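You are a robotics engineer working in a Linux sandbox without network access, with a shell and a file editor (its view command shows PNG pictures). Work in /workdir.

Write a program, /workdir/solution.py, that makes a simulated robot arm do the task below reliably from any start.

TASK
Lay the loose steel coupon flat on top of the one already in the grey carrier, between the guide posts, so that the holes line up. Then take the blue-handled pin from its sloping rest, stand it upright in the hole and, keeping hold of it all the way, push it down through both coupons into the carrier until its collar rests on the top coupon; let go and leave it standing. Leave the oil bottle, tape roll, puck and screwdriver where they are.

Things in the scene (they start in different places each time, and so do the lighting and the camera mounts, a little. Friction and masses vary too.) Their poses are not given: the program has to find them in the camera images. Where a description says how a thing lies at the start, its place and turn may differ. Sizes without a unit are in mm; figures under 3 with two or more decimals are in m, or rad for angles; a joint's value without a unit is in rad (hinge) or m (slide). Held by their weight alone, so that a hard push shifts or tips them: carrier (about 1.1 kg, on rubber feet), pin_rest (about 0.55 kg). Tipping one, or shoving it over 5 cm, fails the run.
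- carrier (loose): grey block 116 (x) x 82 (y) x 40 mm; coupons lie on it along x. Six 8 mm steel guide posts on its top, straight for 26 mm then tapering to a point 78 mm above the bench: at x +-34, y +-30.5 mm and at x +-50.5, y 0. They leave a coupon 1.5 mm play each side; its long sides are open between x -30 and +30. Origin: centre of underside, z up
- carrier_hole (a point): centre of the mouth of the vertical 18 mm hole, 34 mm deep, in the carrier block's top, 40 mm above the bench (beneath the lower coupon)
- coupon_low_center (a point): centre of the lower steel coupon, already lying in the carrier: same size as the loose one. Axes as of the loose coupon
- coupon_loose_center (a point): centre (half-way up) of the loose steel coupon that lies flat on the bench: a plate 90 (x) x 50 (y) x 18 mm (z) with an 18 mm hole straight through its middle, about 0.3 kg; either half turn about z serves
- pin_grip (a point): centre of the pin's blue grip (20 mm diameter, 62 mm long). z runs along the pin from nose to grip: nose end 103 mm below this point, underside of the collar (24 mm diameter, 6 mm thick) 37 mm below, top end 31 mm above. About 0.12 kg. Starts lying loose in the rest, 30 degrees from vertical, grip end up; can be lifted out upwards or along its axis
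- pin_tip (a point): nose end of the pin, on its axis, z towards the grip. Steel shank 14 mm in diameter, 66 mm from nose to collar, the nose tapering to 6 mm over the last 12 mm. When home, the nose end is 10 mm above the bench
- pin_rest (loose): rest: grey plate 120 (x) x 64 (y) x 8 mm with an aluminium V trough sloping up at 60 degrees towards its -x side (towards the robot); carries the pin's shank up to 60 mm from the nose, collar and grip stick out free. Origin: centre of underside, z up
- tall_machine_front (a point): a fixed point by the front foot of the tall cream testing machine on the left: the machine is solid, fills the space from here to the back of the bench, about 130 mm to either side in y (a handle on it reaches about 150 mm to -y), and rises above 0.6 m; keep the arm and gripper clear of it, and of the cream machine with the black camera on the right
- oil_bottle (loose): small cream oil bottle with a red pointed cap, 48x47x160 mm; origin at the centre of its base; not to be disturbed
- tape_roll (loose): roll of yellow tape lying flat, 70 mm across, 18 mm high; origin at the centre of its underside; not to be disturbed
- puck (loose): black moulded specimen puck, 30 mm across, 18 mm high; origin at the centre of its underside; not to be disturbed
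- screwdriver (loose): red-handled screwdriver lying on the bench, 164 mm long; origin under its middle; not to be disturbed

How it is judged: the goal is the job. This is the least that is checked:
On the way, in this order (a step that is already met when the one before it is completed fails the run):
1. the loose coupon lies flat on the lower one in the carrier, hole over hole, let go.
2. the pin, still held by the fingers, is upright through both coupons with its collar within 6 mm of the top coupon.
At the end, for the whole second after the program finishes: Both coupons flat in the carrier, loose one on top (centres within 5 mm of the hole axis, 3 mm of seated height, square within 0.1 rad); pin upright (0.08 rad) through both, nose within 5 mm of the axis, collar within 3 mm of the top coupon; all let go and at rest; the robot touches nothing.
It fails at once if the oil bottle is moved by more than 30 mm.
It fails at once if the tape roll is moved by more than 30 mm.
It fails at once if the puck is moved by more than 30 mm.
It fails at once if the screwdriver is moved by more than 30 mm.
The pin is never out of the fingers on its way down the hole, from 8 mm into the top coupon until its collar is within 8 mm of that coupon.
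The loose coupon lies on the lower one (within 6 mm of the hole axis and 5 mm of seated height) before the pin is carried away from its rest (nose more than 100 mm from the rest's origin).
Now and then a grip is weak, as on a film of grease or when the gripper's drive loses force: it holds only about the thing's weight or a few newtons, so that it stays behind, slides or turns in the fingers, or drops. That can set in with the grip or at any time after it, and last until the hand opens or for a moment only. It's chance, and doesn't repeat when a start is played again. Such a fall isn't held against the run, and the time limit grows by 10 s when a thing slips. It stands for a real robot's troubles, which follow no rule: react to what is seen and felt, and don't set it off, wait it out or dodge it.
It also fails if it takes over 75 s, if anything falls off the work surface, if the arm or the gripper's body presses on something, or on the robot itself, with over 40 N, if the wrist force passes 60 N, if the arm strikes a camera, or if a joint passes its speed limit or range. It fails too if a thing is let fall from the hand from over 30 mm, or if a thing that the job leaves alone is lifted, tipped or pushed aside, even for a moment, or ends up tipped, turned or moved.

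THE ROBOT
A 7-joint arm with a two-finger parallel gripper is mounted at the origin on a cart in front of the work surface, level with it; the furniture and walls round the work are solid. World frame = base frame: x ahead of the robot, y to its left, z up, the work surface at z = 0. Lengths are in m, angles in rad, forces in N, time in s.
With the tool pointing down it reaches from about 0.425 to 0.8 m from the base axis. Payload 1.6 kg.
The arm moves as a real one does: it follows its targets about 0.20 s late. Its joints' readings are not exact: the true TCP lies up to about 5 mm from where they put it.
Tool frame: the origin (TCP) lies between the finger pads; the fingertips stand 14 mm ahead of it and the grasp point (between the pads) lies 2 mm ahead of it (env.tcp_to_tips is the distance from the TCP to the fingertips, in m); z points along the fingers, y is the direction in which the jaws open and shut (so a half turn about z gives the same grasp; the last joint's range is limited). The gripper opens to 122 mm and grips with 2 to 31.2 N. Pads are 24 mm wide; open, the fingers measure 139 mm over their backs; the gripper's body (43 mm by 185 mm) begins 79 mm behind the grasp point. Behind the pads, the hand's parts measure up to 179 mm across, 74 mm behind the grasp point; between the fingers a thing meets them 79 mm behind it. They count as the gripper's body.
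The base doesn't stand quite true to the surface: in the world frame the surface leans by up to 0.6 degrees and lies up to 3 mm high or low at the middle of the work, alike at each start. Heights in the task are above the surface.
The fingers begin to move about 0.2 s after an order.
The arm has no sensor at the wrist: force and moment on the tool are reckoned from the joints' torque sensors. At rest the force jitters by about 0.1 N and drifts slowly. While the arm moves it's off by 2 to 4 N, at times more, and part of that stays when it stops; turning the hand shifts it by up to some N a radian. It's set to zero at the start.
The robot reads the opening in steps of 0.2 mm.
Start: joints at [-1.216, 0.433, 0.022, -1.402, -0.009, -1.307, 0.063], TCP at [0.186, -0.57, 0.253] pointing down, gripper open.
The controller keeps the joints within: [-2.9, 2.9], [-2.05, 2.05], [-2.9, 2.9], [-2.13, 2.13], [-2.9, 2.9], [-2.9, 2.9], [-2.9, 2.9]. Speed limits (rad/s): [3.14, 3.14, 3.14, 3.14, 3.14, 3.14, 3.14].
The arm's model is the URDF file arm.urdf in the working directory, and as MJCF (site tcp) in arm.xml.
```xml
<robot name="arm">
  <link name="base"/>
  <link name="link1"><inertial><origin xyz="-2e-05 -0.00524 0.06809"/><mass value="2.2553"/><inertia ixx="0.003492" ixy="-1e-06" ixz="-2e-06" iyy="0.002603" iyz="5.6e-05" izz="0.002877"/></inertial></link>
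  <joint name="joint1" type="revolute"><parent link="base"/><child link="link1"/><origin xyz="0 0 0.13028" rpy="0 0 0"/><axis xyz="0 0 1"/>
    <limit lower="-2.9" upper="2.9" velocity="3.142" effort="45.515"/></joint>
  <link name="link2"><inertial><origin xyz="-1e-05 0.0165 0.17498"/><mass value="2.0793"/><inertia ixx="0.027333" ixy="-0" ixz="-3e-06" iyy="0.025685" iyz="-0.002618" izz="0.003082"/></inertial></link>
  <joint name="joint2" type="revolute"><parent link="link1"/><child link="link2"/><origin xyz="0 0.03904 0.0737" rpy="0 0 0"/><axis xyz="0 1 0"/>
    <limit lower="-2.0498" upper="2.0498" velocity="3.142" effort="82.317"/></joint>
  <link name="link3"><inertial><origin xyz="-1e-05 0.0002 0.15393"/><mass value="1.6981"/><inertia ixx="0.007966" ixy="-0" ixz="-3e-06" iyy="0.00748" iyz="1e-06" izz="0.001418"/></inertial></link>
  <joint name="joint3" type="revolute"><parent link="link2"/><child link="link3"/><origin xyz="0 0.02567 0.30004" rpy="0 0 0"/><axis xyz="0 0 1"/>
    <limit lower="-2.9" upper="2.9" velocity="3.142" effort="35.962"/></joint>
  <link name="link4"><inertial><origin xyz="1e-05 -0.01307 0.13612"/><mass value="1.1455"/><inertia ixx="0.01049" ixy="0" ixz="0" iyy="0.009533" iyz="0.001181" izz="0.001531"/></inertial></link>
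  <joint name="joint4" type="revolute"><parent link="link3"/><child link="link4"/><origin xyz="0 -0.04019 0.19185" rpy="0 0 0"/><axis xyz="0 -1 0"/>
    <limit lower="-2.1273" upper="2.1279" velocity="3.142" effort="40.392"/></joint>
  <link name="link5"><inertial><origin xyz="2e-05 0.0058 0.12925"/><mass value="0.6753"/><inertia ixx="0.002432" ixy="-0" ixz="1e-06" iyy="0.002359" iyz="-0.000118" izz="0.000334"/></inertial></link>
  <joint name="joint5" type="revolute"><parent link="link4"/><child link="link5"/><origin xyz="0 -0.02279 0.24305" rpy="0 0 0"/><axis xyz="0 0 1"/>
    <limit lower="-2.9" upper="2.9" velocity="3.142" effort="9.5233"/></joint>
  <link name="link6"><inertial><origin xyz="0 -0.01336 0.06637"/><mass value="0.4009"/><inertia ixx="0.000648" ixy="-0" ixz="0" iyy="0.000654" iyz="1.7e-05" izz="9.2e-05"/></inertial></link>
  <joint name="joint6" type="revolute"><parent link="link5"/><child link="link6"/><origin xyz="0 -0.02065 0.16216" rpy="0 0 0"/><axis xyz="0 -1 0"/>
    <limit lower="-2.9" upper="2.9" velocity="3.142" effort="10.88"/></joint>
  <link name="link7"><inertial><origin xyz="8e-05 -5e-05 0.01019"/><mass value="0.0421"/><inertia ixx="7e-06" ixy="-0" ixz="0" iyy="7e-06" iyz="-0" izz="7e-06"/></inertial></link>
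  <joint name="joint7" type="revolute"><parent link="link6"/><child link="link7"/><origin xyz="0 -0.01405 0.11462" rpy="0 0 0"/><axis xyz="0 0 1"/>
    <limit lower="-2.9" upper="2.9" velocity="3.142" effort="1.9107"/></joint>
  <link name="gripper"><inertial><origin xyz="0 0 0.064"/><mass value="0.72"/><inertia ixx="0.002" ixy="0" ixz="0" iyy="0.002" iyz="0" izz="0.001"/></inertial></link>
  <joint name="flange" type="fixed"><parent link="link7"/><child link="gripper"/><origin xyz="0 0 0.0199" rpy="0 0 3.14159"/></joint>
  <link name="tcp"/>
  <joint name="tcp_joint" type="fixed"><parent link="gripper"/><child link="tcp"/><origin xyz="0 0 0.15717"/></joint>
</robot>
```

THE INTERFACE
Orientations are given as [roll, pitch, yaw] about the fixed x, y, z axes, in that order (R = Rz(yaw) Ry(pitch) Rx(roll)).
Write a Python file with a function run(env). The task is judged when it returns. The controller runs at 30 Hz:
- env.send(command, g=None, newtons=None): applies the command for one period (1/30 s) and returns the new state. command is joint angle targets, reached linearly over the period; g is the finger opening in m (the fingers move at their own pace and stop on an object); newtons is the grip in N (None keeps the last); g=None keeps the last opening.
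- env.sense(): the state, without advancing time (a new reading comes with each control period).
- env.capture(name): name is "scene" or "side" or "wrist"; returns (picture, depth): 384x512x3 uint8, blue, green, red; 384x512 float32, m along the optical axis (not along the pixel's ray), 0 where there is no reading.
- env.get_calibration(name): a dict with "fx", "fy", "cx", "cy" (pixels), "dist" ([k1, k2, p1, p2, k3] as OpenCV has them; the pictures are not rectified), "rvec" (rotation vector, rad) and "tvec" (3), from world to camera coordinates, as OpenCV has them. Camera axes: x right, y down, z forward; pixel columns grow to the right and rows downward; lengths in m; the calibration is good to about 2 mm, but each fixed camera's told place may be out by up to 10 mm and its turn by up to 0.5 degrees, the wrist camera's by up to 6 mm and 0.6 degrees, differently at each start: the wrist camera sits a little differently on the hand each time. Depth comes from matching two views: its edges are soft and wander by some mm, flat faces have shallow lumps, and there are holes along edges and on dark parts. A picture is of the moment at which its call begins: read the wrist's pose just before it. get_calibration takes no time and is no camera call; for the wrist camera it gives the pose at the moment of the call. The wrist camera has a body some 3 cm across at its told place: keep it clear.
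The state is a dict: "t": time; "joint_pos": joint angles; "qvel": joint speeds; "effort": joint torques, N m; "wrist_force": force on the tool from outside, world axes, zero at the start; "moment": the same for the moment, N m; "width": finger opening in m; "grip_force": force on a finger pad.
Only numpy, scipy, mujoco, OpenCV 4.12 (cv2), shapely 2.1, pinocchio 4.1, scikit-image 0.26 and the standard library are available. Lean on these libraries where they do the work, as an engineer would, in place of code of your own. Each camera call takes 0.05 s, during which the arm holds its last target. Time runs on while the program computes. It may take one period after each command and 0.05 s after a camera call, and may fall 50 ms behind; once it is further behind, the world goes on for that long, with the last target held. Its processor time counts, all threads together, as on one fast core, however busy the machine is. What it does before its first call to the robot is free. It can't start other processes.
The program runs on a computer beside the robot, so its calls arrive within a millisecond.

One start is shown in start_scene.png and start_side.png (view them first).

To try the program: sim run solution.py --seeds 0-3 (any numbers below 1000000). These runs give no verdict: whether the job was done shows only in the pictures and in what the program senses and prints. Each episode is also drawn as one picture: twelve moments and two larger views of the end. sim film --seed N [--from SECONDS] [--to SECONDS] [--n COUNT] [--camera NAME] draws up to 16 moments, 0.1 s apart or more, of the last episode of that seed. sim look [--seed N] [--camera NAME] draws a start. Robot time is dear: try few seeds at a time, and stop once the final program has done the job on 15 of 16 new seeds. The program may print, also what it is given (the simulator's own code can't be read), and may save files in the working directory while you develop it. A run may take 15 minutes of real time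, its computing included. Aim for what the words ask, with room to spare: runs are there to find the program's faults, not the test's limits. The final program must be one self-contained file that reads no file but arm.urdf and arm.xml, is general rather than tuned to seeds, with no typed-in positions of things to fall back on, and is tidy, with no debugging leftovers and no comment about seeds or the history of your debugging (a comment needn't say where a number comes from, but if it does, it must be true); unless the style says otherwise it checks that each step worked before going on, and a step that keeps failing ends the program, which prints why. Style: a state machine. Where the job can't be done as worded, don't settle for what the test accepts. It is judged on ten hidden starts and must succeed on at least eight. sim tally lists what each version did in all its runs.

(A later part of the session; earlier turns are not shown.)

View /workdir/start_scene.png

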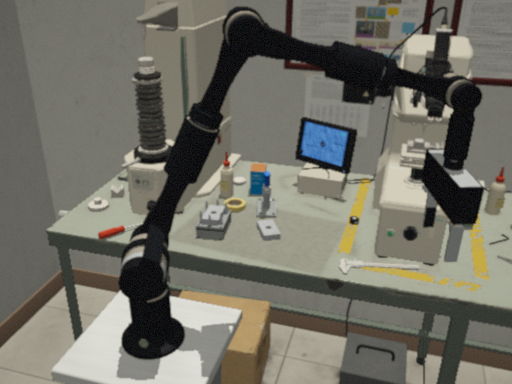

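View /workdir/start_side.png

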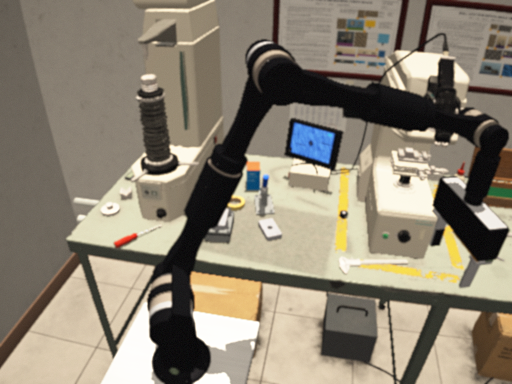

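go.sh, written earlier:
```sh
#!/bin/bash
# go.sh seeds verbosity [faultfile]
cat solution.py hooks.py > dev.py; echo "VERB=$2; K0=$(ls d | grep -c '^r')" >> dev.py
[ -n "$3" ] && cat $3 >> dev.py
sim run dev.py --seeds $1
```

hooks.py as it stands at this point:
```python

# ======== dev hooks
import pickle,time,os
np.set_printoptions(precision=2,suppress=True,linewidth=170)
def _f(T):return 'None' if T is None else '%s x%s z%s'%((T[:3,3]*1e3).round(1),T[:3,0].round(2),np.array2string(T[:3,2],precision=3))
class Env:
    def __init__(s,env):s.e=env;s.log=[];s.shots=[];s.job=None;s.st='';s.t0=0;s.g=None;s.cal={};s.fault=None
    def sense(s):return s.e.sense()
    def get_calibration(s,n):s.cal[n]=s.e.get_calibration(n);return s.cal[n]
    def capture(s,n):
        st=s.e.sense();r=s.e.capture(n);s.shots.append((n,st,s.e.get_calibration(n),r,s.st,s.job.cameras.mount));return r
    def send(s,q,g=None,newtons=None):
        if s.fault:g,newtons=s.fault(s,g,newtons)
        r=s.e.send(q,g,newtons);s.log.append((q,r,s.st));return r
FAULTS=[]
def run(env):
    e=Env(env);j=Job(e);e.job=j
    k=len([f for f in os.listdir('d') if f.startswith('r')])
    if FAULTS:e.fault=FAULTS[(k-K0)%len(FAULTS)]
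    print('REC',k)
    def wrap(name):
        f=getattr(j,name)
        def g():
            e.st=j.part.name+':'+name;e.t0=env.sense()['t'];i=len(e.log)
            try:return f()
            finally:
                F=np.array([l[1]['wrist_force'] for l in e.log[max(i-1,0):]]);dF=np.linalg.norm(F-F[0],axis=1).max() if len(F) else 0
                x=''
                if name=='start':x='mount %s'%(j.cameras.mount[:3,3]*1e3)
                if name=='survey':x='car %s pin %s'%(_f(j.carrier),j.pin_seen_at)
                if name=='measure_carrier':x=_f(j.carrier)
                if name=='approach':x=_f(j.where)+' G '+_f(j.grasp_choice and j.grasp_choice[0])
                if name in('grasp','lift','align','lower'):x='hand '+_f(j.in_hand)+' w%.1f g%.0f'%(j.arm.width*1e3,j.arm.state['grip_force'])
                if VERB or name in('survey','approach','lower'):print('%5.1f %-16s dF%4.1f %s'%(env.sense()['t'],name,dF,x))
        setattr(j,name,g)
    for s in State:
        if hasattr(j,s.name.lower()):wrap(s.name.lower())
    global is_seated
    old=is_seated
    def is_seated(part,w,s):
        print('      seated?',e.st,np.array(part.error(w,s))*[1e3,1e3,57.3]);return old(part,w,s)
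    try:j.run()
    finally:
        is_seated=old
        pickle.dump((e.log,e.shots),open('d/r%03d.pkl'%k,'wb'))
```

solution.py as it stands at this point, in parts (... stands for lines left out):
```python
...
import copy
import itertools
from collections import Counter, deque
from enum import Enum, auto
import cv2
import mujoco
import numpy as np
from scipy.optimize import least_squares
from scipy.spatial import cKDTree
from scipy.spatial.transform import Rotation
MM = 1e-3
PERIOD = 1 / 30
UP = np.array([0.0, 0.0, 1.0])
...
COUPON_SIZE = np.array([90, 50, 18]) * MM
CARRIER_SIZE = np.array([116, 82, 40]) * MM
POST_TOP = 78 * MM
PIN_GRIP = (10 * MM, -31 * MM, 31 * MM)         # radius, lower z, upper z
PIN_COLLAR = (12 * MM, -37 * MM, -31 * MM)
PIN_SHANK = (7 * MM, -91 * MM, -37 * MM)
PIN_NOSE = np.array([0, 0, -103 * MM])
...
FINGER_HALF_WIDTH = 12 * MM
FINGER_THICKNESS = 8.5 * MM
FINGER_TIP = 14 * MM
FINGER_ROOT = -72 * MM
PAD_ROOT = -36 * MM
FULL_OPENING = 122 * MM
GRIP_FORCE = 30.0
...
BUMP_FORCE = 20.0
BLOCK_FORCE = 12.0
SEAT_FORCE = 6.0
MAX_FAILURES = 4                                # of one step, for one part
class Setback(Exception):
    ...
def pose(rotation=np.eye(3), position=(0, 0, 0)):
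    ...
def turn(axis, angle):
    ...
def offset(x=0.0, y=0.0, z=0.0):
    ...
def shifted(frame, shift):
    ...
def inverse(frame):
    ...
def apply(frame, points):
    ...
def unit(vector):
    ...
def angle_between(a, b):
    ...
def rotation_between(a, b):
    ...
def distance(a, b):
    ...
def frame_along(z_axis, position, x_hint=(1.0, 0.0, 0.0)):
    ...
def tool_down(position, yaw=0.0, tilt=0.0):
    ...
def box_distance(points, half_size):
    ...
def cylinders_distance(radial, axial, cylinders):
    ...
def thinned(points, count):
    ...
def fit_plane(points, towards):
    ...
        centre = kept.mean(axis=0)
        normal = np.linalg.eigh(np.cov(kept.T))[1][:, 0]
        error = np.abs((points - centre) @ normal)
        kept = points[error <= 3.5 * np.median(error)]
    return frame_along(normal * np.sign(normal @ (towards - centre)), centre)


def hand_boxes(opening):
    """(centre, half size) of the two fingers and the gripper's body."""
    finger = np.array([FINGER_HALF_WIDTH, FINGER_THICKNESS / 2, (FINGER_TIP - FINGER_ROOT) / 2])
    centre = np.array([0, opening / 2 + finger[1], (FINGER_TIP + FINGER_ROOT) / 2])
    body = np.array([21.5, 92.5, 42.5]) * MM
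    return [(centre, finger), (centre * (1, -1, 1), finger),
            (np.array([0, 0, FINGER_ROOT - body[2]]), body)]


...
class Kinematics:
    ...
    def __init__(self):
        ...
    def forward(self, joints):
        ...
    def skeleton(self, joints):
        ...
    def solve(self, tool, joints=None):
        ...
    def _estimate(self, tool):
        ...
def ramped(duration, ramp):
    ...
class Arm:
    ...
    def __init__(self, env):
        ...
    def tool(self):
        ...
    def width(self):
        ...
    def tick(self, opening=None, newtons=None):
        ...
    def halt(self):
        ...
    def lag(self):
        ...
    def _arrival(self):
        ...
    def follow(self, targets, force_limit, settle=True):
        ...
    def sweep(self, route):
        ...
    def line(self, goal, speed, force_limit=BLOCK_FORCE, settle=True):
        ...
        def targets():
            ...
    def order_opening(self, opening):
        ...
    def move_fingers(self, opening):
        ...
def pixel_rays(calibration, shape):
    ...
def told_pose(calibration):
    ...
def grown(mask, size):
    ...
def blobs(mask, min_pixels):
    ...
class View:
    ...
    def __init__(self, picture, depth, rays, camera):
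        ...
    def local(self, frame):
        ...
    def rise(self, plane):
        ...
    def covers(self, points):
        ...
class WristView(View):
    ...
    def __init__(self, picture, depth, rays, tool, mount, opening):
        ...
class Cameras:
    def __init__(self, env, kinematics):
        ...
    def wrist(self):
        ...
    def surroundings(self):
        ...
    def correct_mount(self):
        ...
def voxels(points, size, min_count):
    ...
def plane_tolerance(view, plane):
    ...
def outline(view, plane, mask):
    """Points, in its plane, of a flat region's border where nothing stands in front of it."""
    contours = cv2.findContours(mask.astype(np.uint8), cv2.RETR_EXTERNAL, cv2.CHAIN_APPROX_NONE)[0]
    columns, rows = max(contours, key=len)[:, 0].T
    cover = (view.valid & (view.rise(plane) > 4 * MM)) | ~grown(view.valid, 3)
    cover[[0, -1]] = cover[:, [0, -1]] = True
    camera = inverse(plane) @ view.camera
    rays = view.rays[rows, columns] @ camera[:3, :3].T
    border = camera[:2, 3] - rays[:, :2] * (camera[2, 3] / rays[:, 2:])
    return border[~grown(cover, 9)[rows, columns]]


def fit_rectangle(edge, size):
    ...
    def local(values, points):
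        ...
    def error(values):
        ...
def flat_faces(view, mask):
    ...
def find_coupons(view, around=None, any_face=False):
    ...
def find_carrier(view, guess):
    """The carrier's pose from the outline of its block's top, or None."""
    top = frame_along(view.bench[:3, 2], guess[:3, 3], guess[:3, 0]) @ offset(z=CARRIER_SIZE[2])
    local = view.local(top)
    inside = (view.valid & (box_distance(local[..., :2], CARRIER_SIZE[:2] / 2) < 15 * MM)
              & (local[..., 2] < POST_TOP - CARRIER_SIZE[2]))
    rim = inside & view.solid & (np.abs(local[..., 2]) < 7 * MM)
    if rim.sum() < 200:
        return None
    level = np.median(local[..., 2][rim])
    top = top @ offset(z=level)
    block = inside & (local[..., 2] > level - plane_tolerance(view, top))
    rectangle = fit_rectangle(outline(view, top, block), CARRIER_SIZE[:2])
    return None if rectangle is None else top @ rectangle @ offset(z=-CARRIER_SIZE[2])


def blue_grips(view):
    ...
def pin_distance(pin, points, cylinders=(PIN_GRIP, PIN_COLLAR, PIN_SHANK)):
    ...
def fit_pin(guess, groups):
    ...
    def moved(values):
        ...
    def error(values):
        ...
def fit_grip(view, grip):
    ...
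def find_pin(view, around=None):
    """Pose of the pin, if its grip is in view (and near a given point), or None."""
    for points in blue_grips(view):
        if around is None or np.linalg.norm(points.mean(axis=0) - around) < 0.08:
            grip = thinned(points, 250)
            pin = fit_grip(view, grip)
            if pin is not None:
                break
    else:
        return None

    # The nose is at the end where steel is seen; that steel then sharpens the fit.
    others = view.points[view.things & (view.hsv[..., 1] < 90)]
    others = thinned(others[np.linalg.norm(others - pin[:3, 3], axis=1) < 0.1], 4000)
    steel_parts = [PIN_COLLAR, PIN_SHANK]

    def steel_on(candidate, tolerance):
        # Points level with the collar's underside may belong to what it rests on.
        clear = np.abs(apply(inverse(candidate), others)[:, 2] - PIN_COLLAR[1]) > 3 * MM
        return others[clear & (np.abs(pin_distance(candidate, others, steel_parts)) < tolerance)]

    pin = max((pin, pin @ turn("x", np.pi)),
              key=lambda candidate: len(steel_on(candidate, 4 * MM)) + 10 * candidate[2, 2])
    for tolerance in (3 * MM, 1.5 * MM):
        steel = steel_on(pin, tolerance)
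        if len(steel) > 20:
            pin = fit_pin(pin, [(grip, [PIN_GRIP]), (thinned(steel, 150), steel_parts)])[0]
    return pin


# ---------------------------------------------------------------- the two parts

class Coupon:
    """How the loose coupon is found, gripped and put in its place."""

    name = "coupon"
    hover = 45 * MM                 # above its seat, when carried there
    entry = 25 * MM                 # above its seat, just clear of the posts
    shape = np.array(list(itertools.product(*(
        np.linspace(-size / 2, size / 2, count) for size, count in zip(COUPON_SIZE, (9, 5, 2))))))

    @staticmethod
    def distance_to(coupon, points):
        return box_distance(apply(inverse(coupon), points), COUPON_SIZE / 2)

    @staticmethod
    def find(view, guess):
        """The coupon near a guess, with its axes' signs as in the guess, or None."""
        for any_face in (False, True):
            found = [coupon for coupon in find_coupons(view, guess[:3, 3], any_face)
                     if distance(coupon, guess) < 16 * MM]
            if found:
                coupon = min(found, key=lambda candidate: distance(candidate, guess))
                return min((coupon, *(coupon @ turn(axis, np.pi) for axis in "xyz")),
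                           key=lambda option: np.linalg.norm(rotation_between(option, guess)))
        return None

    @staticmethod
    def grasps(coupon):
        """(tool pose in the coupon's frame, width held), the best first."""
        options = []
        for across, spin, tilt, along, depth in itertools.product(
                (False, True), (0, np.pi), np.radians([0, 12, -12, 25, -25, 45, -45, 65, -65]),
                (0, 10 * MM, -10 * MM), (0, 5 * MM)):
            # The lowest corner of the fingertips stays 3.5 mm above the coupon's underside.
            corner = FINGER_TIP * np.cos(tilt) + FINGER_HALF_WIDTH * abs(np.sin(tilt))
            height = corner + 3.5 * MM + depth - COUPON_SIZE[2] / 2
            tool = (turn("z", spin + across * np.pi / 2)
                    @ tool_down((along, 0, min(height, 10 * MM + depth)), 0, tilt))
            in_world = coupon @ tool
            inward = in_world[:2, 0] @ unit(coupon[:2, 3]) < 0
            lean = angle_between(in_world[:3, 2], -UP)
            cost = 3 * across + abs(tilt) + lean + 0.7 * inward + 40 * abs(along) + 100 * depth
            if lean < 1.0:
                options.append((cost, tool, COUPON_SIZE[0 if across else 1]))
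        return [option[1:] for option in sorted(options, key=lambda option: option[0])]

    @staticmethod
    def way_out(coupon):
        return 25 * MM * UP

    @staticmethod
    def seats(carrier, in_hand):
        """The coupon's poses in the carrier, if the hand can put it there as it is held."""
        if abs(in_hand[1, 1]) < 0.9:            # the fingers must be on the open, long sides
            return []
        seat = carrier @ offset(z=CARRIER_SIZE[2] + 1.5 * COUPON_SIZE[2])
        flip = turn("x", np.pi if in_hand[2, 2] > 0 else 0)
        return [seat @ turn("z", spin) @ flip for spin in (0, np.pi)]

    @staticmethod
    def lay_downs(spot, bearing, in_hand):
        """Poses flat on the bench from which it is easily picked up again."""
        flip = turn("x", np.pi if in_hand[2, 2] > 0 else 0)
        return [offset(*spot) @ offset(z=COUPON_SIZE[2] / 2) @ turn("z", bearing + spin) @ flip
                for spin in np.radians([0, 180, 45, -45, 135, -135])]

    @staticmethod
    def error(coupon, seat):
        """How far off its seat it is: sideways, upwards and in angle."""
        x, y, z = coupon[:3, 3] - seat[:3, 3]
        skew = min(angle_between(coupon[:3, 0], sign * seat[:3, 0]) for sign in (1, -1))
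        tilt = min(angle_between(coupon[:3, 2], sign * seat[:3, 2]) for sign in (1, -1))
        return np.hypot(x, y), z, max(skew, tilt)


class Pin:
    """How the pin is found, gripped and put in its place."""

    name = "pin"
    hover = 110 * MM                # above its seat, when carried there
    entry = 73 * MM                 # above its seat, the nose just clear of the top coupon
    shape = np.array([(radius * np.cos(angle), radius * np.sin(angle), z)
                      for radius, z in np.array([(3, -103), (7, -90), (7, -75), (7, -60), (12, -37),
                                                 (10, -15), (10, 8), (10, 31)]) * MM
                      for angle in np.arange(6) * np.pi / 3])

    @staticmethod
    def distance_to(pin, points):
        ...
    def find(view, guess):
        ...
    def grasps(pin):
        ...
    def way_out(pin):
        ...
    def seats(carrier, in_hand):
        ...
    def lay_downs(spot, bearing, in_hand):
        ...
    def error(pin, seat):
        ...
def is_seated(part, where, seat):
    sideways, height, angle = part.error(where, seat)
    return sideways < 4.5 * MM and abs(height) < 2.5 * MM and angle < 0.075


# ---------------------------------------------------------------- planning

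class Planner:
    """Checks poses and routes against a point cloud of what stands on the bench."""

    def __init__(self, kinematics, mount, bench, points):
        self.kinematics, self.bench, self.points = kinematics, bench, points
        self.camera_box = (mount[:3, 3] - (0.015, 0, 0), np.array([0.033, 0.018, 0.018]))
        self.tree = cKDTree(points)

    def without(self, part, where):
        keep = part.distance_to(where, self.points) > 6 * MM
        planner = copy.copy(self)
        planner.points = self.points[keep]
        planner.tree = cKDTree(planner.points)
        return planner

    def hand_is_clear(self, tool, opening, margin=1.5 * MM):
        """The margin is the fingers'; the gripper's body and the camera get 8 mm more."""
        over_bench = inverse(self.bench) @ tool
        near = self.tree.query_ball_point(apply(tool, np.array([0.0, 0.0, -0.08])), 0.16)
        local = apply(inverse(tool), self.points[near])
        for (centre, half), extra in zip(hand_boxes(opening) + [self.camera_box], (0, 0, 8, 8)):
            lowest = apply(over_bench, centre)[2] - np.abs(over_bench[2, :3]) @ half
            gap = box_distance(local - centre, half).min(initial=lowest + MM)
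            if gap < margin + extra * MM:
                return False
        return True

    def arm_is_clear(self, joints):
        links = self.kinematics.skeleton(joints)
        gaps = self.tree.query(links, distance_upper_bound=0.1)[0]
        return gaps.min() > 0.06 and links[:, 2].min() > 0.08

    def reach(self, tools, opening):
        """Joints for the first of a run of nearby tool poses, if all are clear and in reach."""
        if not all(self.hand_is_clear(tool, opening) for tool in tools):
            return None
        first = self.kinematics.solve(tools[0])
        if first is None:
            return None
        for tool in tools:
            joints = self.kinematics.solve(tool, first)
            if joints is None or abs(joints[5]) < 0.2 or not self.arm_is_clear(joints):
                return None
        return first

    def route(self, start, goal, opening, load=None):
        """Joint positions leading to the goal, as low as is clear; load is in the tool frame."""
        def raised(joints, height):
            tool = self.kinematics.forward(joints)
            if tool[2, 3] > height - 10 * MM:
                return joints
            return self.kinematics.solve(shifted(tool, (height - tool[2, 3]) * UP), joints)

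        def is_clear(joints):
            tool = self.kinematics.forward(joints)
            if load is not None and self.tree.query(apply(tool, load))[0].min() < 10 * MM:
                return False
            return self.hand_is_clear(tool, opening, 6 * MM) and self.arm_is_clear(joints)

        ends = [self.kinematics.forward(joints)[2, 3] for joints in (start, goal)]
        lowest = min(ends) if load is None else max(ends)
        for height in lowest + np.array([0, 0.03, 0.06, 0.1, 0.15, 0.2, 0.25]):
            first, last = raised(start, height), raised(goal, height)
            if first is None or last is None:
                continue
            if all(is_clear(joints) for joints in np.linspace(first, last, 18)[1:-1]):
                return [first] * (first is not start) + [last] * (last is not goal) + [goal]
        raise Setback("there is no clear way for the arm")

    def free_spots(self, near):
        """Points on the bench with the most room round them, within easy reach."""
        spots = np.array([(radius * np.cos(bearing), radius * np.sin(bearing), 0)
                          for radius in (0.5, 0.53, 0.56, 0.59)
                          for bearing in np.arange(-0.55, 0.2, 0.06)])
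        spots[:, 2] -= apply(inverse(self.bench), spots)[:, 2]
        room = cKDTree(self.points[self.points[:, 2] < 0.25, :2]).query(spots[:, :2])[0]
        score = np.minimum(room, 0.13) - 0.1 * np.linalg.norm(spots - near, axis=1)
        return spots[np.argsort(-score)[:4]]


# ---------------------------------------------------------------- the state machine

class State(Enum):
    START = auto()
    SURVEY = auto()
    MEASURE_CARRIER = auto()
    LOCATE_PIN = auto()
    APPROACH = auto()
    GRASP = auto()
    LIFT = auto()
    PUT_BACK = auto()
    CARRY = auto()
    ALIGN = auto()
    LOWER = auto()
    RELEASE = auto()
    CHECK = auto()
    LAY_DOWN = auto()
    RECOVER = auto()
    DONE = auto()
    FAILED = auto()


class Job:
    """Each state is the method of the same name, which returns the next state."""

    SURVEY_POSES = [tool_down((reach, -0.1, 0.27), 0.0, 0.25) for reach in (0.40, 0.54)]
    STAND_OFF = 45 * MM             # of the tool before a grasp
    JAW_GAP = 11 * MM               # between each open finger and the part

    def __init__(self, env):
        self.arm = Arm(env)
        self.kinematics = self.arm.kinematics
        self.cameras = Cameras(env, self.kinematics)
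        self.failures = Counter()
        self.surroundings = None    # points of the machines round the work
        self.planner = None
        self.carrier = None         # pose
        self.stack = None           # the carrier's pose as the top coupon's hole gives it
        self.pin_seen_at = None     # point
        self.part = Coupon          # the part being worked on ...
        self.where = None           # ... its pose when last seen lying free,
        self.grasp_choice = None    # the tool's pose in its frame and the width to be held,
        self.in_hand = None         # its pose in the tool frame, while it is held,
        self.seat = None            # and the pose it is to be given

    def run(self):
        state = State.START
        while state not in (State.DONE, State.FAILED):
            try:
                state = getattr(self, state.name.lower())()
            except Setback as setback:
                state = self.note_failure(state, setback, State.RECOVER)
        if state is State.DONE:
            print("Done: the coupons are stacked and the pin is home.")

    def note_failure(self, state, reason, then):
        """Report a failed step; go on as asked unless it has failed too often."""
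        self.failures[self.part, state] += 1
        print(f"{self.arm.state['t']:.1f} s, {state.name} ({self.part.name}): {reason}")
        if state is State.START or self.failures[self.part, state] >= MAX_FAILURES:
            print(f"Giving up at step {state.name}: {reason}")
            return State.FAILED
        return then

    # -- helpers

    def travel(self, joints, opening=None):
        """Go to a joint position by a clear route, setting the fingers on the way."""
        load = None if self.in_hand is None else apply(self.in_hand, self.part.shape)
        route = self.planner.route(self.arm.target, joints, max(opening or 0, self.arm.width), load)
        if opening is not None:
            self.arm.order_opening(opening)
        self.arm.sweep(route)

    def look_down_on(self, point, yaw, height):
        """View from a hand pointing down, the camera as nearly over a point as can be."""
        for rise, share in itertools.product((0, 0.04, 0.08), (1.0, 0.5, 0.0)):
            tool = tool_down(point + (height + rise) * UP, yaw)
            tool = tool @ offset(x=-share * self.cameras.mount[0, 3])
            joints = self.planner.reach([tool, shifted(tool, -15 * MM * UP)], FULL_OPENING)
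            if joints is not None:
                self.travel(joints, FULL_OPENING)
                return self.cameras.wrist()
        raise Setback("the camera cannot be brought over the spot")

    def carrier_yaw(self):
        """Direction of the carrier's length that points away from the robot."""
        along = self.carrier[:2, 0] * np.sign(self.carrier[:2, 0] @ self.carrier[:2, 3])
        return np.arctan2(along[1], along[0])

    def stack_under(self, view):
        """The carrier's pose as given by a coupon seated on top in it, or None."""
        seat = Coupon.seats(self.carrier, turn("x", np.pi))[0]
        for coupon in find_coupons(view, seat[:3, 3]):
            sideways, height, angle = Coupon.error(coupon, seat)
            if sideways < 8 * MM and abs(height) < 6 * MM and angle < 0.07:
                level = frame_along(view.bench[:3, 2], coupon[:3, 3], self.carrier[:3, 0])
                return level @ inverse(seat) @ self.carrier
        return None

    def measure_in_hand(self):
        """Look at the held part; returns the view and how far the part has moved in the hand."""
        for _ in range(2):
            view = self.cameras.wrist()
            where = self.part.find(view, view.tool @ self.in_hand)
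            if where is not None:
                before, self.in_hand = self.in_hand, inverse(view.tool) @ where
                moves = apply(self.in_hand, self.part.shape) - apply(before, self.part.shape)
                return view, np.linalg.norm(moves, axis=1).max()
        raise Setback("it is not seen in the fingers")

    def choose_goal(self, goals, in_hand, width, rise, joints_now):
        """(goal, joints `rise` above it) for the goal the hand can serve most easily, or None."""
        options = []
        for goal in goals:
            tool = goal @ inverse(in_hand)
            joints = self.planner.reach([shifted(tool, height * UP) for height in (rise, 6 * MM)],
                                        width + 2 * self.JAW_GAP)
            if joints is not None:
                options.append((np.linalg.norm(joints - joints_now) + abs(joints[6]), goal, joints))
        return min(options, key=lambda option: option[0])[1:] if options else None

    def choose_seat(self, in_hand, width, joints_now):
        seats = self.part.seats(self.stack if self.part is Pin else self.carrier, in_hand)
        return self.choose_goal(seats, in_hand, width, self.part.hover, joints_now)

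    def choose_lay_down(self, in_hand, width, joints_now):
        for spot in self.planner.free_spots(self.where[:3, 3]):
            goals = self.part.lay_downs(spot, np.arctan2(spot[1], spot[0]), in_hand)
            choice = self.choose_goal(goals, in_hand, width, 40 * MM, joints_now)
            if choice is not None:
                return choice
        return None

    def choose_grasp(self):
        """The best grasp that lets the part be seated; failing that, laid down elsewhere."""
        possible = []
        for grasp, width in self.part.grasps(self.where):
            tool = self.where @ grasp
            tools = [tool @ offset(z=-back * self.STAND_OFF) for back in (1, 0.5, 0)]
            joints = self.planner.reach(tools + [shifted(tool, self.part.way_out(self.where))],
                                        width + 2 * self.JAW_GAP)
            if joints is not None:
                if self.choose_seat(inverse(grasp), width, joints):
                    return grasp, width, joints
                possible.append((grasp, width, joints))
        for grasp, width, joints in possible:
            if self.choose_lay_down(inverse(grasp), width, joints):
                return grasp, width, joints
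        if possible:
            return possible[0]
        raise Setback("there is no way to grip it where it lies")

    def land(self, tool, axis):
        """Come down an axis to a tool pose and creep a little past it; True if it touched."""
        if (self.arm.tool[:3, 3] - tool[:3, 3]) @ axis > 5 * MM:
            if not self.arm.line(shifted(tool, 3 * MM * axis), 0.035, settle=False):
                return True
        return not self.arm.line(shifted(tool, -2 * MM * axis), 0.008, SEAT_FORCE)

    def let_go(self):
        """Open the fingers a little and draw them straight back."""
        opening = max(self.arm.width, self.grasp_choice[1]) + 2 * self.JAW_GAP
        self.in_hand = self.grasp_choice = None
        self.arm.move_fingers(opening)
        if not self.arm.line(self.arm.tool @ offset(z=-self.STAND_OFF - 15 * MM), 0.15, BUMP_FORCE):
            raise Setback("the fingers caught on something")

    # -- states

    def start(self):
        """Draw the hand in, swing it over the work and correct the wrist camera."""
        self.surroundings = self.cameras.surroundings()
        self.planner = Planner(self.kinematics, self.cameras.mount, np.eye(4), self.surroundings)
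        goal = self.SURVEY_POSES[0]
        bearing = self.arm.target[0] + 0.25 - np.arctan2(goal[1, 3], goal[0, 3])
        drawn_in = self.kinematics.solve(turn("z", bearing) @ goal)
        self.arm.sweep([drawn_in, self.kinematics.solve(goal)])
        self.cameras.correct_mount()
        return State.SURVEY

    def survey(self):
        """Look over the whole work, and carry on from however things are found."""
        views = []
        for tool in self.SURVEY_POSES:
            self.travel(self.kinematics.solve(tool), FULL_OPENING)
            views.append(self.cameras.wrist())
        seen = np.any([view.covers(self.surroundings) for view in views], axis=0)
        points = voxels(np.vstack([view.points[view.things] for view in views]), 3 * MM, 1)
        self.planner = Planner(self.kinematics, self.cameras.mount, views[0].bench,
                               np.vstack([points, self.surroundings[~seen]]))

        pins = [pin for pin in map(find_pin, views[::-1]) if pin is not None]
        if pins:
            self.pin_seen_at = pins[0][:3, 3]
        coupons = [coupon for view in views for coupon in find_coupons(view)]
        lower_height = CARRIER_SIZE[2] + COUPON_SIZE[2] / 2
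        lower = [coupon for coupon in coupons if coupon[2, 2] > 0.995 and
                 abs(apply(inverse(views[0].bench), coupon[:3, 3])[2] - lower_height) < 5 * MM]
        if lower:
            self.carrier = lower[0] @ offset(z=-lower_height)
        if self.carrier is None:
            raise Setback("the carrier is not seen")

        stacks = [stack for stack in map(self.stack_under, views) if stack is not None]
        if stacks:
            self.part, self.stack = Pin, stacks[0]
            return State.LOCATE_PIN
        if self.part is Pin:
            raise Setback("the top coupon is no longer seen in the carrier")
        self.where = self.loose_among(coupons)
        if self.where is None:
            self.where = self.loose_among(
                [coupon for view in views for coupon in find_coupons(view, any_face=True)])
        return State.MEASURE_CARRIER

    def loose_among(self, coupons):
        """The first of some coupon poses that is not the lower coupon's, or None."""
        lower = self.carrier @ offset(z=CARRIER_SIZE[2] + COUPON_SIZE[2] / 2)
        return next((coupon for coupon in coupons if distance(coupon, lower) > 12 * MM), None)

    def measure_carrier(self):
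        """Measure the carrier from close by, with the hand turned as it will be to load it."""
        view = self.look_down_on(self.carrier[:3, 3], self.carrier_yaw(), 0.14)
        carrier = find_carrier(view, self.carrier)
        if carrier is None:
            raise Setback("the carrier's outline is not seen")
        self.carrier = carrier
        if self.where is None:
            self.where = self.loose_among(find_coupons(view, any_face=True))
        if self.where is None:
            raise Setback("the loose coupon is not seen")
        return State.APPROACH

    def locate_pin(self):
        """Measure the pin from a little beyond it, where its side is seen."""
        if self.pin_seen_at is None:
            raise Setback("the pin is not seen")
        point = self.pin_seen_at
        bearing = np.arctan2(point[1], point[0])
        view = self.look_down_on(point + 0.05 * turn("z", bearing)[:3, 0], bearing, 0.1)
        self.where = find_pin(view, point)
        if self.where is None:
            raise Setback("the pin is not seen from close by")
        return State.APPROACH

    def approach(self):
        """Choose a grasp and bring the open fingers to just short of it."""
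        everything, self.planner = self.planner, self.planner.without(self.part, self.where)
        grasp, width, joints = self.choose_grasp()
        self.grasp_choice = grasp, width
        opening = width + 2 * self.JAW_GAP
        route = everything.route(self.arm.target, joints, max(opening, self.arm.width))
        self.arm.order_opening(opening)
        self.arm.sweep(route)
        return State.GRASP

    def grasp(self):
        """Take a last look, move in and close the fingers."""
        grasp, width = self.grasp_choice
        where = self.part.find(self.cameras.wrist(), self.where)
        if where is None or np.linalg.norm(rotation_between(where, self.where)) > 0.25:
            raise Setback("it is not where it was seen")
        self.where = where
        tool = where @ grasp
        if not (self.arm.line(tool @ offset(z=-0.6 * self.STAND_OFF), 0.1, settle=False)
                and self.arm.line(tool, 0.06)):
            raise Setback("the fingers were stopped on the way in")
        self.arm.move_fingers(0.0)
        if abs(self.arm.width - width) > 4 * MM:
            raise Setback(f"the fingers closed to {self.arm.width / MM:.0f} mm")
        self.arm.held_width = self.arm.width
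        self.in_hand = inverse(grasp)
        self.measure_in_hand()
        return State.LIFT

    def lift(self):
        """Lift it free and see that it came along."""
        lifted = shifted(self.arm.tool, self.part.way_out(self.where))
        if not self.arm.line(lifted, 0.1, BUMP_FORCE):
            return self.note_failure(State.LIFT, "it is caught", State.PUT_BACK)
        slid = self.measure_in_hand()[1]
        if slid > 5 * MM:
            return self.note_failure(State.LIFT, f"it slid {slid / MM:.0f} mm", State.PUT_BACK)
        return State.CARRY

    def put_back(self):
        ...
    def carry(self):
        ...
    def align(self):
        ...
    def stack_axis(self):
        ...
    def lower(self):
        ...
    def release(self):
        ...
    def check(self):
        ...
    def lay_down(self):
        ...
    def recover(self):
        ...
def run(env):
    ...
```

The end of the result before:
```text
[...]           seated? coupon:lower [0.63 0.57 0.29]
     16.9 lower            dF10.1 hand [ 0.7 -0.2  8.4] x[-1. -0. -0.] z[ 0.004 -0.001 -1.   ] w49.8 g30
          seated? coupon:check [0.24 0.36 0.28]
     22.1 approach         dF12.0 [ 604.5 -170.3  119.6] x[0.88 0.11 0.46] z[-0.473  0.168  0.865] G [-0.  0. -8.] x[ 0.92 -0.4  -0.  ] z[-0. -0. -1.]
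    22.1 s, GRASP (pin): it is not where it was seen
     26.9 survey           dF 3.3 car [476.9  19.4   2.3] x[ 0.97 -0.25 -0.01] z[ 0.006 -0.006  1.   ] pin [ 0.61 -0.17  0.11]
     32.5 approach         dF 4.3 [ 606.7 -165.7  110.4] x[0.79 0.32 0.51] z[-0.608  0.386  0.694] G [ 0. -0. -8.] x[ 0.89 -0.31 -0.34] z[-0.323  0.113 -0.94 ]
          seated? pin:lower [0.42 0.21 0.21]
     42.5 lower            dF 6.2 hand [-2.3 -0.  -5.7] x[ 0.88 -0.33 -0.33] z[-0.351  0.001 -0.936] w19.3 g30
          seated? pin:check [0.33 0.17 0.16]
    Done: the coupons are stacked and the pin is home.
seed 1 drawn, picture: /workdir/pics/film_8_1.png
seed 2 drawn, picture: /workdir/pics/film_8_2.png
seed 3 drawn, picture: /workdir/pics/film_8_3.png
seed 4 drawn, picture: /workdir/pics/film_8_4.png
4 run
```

```bash
cd /workdir; sim film --seed 3 --from 20.6 --to 21.8 --n 12 --camera wrist
```

```text
picture: /workdir/pics/part_0_3.png
```

View /workdir/pics/part_0_3.png

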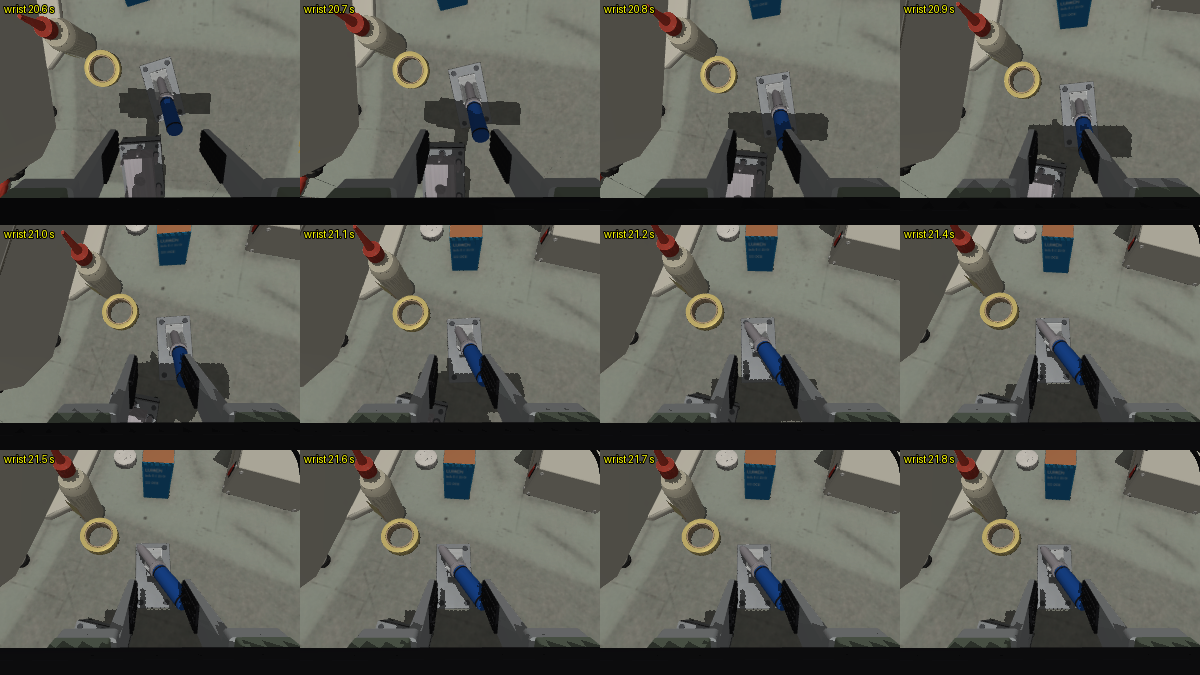

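```bash
cd /workdir; cat > ed.py <<'E'
class Ed:
    def __enter__(s):s.s=open('solution.py').read();return s
    def __exit__(s,t,*a):
        if t is None:open('solution.py','w').write(s.s)
    def rep(s,a,b):
        assert s.s.count(a)==1,(s.s.count(a),a);s.s=s.s.replace(a,b)
    def span(s,a,b,new):
        i=s.s.index(a);j=s.s.index(b,i);s.s=s.s[:i]+new+s.s[j:]
E
python - <<'E'
from ed import Ed
with Ed() as e:
    e.span("def hand_boxes(","    body = np.array([21.5",'''def hand_boxes(openings):
    """(centre, half size) of the fingers, swept over one or more openings, and of the body."""
    inner, outer = np.min(openings) / 2, np.max(openings) / 2 + FINGER_THICKNESS
    finger = np.array([FINGER_HALF_WIDTH, (outer - inner) / 2, (FINGER_TIP - FINGER_ROOT) / 2])
    centre = np.array([0, (outer + inner) / 2, (FINGER_TIP + FINGER_ROOT) / 2])
''')
    e.rep("    columns, rows = max(contours, key=len)[:, 0].T\n","    columns, rows = np.vstack(contours)[:, 0].T\n")
    e.rep('''    block = inside & (local[..., 2] > level - plane_tolerance(view, top))
    rectangle = fit_rectangle(outline(view, top, block), CARRIER_SIZE[:2])
''','''    block = inside & (local[..., 2] > level - plane_tolerance(view, top))
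    edge = outline(view, top, block)
    edge = edge[np.abs(box_distance(edge, CARRIER_SIZE[:2] / 2)) < 8 * MM]
    rectangle = fit_rectangle(edge, CARRIER_SIZE[:2])
''')
    e.rep('''    hover = 45 * MM ''','''    stand_off = 45 * MM             # of the tool, before a grasp
    hover = 45 * MM ''')
    e.rep('''    hover = 110 * MM ''','''    stand_off = 68 * MM             # of the tool, before a grasp
    hover = 110 * MM ''')
    e.rep("zip(COUPON_SIZE, (9, 5, 2))","zip(COUPON_SIZE, (13, 7, 2))")
    e.span("    shape = np.array([(radius * np.cos","    @staticmethod",'''    shape = np.array([(radius * np.cos(angle), radius * np.sin(angle), z)
                      for radius, low, high in (PIN_GRIP, PIN_COLLAR, PIN_SHANK)
                      for z in np.linspace(low, high, 8) for angle in np.arange(8) * np.pi / 4]
                     + [PIN_NOSE])

''')
    e.span("    def without(self","    def arm_is_clear",'''    def with_points(self, points):
        planner = copy.copy(self)
        planner.points, planner.tree = points, cKDTree(points)
        return planner

    def without(self, part, where):
        return self.with_points(self.points[part.distance_to(where, self.points) > 6 * MM])

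    def including(self, part, where):
        return self.with_points(np.vstack([self.points, apply(where, part.shape)]))

    def hand_is_clear(self, tool, openings, margin=1.5 * MM):
        """The margin is the fingers'; the gripper's body and the camera get 8 mm more."""
        over_bench = inverse(self.bench) @ tool
        near = self.tree.query_ball_point(apply(tool, np.array([0.0, 0.0, -0.08])), 0.16)
        local = apply(inverse(tool), self.points[near])
        for (centre, half), extra in zip(hand_boxes(openings) + [self.camera_box], (0, 0, 8, 8)):
            lowest = apply(over_bench, centre)[2] - np.abs(over_bench[2, :3]) @ half
            gap = box_distance(local - centre, half).min(initial=lowest + MM)
            if gap < margin + extra * MM:
                return False
        return True

''')
    e.span("    def route(self","    def free_spots",'''    def route(self, start, goal, openings, load=None):
        """Joint positions leading up, over and down to the goal, as low as is clear.

        The fingers go from the first opening to the second; load is points in the tool frame.
        """
        forward = self.kinematics.forward

        def raised(joints, height):
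            tool = forward(joints)
            if tool[2, 3] > height - 10 * MM:
                return joints
            return self.kinematics.solve(shifted(tool, (height - tool[2, 3]) * UP), joints)

        def is_clear(first, last, jaws, margin):
            length = distance(forward(first), forward(last)) + 0.1 * np.abs(last - first).max()
            for joints in np.linspace(first, last, 2 + int(length / 0.012))[1:-1]:
                tool = forward(joints)
                if load is not None and self.tree.query(apply(tool, load))[0].min() < margin:
                    return False
                if not (self.hand_is_clear(tool, jaws, margin) and self.arm_is_clear(joints)):
                    return False
            return True

        ends = [forward(joints)[2, 3] for joints in (start, goal)]
        lowest = min(ends) if load is None else max(ends)
        for height in lowest + np.array([0, 0.03, 0.06, 0.1, 0.15, 0.2, 0.25]):
            first, last = raised(start, height), raised(goal, height)
            if (first is not None and last is not None and is_clear(first, last, openings, 10 * MM)
                    and is_clear(last, goal, openings[1], MM)):
                return [first] * (first is not start) + [last] * (last is not goal) + [goal]
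        raise Setback("there is no clear way for the arm")

''')
    e.span("    SURVEY_POSES =","    JAW_GAP",'''    SURVEY_POSES = [tool_down((x, y, 0.27), 0.0, 0.25)
                    for x, y in ((0.40, -0.1), (0.54, -0.1), (0.47, -0.02), (0.42, -0.2))]
''')
    e.rep("        self.carrier = None         # pose\n","        self.carrier = None         # pose\n        self.carrier_measured = False\n")
    e.span("    def travel(self","    def look_down_on",'''    def travel(self, joints, opening=None, planner=None):
        """Go to a joint position by a clear route, setting the fingers on the way."""
        load = None if self.in_hand is None else apply(self.in_hand, self.part.shape)
        openings = self.arm.width, opening or self.arm.width
        route = (planner or self.planner).route(self.arm.target, joints, openings, load)
        if opening is not None:
            self.arm.order_opening(opening)
        self.arm.sweep(route)

''')
    e.span("    def stack_under(","    def measure_in_hand",'''    def level_coupon(self, view, coupons, layer):
        """Carrier pose that puts one of the coupons in the first or second layer, or None."""
        height = CARRIER_SIZE[2] + (layer - 0.5) * COUPON_SIZE[2]
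        for coupon in coupons:
            over_bench = inverse(view.bench) @ coupon
            if abs(over_bench[2, 3] - height) < 3 * MM and over_bench[2, 2] > np.cos(0.04):
                return frame_along(view.bench[:3, 2], coupon[:3, 3],
                                   coupon[:3, 0]) @ offset(z=-height)
        return None

    def stack_under(self, view):
        """The carrier's pose as given by a coupon seated on top in it, or None."""
        seat = self.carrier @ offset(z=CARRIER_SIZE[2] + 1.5 * COUPON_SIZE[2])
        stack = self.level_coupon(view, find_coupons(view, seat[:3, 3]), 2)
        if stack is None or distance(stack, self.carrier) > 12 * MM:
            return None
        return frame_along(stack[:3, 2], stack[:3, 3], self.carrier[:3, 0])

''')
    e.rep("tools = [tool @ offset(z=-back * self.STAND_OFF) for back in (1, 0.5, 0)]","tools = [tool @ offset(z=-back * self.part.stand_off) for back in (1, 0.5, 0)]")
    e.span("    def let_go(","    # -- states",'''    def let_go(self):
        """Open the fingers a little and draw them back, upwards if the arm's reach demands."""
        opening = max(self.arm.width, self.grasp_choice[1]) + 2 * self.JAW_GAP
        self.in_hand = self.grasp_choice = None
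        self.arm.move_fingers(opening)
        tool, length = self.arm.tool, self.part.stand_off + 10 * MM
        for rise in (0.0, 0.5, 1.0):
            goal = shifted(tool, length * unit(rise * UP - (1 - rise) * tool[:3, 2]))
            if self.kinematics.solve(goal, self.arm.target) is not None:
                if not self.arm.line(goal, 0.15, BUMP_FORCE):
                    raise Setback("the fingers caught on something")
                return

''')
    e.span("    def survey(self","    def locate_pin",'''    def survey(self):
        """Look over the whole work, and carry on from however things are found."""
        views = []
        self.where = self.stack = self.pin_seen_at = None
        for tool in self.SURVEY_POSES:
            self.travel(self.kinematics.solve(tool), FULL_OPENING)
            views.append(self.cameras.wrist())
            self.take_stock(views[-1])
            if len(views) >= 2 and self.what_is_missing() is None:
                break
        if self.what_is_missing() == "loose coupon":
            self.where = self.loose_among(
                [coupon for view in views for coupon in find_coupons(view, any_face=True)])

        seen = np.any([view.covers(self.surroundings) for view in views], axis=0)
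        points = voxels(np.vstack([view.points[view.things] for view in views]), 3 * MM, 1)
        self.planner = Planner(self.kinematics, self.cameras.mount, views[0].bench,
                               np.vstack([points, self.surroundings[~seen]]))
        if self.what_is_missing() is not None:
            raise Setback(f"the {self.what_is_missing()} is not seen")
        self.part = Coupon if self.stack is None else Pin
        return State.MEASURE_CARRIER if self.stack is None else State.LOCATE_PIN

    def take_stock(self, view):
        """Note what a survey view adds to what is known."""
        pin = find_pin(view)
        if pin is not None:
            self.pin_seen_at = pin[:3, 3]
        coupons = find_coupons(view)
        carrier = self.level_coupon(view, coupons, 1)
        if carrier is not None and (self.carrier is None
                                    or distance(carrier, self.carrier) > 7 * MM):
            self.carrier, self.carrier_measured = carrier, False
        if self.carrier is not None and self.stack is None:
            self.stack = self.stack_under(view)
        if self.where is None:
            self.where = self.loose_among(coupons)

    def loose_among(self, coupons):
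        """The first of some coupon poses that is not the lower coupon's, or None."""
        if self.carrier is None:
            return next((coupon for coupon in coupons if coupon[2, 3] < COUPON_SIZE[2]), None)
        lower = self.carrier @ offset(z=CARRIER_SIZE[2] + COUPON_SIZE[2] / 2)
        return next((coupon for coupon in coupons if distance(coupon, lower) > 12 * MM), None)

    def what_is_missing(self):
        needs = {"carrier": self.carrier, "pin": self.pin_seen_at,
                 "loose coupon": self.where if self.stack is None else self.stack}
        return next((name for name, found in needs.items() if found is None), None)

    def measure_carrier(self):
        """Measure the carrier from close by, with the hand turned as it will be to load it."""
        view = self.look_down_on(self.carrier[:3, 3], self.carrier_yaw(), 0.14)
        carrier = find_carrier(view, self.carrier)
        if carrier is not None:
            self.carrier, self.carrier_measured = carrier, True
        if not self.carrier_measured:
            raise Setback("the carrier's outline is not seen")
        return State.APPROACH

''')
    e.rep('''        if self.pin_seen_at is None:
            raise Setback("the pin is not seen")
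''','')
    e.span("        everything, self.planner =","        return State.GRASP",'''        self.planner = self.planner.without(self.part, self.where)
        grasp, width, joints = self.choose_grasp()
        self.travel(joints, width + 2 * self.JAW_GAP, self.planner.including(self.part, self.where))
        self.grasp_choice = grasp, width
''')
    e.rep("self.arm.line(tool @ offset(z=-0.6 * self.STAND_OFF), 0.1, settle=False)","self.arm.line(tool @ offset(z=8 * MM - self.part.stand_off), 0.1, settle=False)")
    e.rep('''        self.measure_in_hand()
        return State.LIFT
''','''        self.measure_in_hand()
        if self.arm.state["grip_force"] < GRIP_FORCE / 2:
            return self.note_failure(State.GRASP, "the grip feels weak", State.PUT_BACK)
        return State.LIFT
''')
E
sed -i "s/    k=len(\[f for.*/    k=int(time.time()*7)%100000/; s/    if FAULTS:e.fault=.*/    if FAULTS:e.fault=FAULTS[0]/" hooks.py
sed -i "s/if name=='survey':x='car %s pin %s'%(_f(j.carrier),j.pin_seen_at)/if name=='survey':x='car %s pin %s'%(_f(j.carrier)[:22],j.pin_seen_at)/" hooks.py
sed -i "s/if VERB or name in('survey','approach','lower')/if VERB or name in('survey','approach','lower') or dF>11/" hooks.py
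./go.sh 3-4 0; ls d
```

```text
seed 3: ran (47.81 s, 1.11 s of it while the program computed)
  peaks (forces smoothed over 0.04 s; joint_speed as a share of its limit): {'wrist_N': 7.5, 'joint_speed': 0.51}
  printed:
    REC 47170
      5.7 survey           dF 3.9 car [436.5 -15.3   2.4] x[ pin [ 0.57 -0.07  0.12]
      9.0 approach         dF 4.2 [ 460.5 -207.1    9.1] x[-0.99  0.11  0.  ] z[ 0.004 -0.005  1.   ] G [0.  0.  8.5] x[-1.  0.  0.] z[ 0.  0. -1.]
          seated? coupon:lower [0.49 0.35 0.12]
     16.8 lower            dF 7.8 hand [ 0.7 -0.1  8.4] x[-1. -0. -0.] z[ 0.003  0.003 -1.   ] w49.8 g30
          seated? coupon:check [0.25 0.18 0.3 ]
     22.1 approach         dF 3.4 [568.7 -69.8 120.5] x[ 0.88 -0.08  0.48] z[-0.484 -0.137  0.864] G [-0.  0. -8.] x[ 0.95  0.31 -0.  ] z[-0. -0. -1.]
    26.5 s, LIFT (pin): it slid 8 mm
     33.6 approach         dF 2.9 [569.  -69.7 120.3] x[ 0.87 -0.08  0.48] z[-0.491 -0.134  0.861] G [-0.  0. -8.] x[ 0.95  0.31 -0.  ] z[ 0. -0. -1.]
          seated? pin:lower [1.3  0.4  0.73]
     44.7 lower            dF10.2 hand [ 0.2  0.  -8.4] x[ 0.95  0.31 -0.01] z[-0.01   0.002 -1.   ] w19.5 g30
     46.4 release          dF11.7 
          seated? pin:check [1.14 0.2  0.42]
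    Done: the coupons are stacked and the pin is home.
seed 4: ran (35.95 s, 1.13 s of it while the program computed)
  peaks (forces smoothed over 0.04 s; joint_speed as a share of its limit): {'wrist_N': 7.1, 'joint_speed': 0.45}
  printed:
    REC 47170
      5.7 survey           dF 2.8 car [474.7  19.6   1.4] x[ pin [ 0.6  -0.17  0.12]
      9.0 approach         dF 4.2 [ 456.5 -147.9    9.3] x[-1.    0.04  0.01] z[ 0.009 -0.007  1.   ] G [0.  0.  8.5] x[-1.  0.  0.] z[ 0.  0. -1.]
          seated? coupon:lower [0.1  0.59 0.06]
     17.1 lower            dF10.8 hand [ 0.6 -0.1  8.4] x[-1.  0.  0.] z[-0.003  0.    -1.   ] w49.8 g30
          seated? coupon:check [0.51 0.37 0.25]
     22.5 approach         dF 3.8 [ 604.5 -170.4  119.7] x[0.88 0.1  0.46] z[-0.473  0.17   0.864] G [ 0. -0. -8.] x[ 0.92 -0.39 -0.  ] z[ 0. -0. -1.]
          seated? pin:lower [0.25 0.56 0.31]
     32.8 lower            dF 8.5 hand [ 0.  -0.  -8.4] x[ 0.92 -0.39  0.  ] z[ 0.004 -0.003 -1.   ] w19.3 g30
          seated? pin:check [0.86 0.24 1.02]
    Done: the coupons are stacked and the pin is home.
seed 3 drawn, picture: /workdir/pics/film_10_3.png
seed 4 drawn, picture: /workdir/pics/film_10_4.png
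2 run
m.png
m2.png
p0_17992196219.pkl
p1.pkl
r000.pkl
r001.pkl
r002.pkl
r47170.pkl
```

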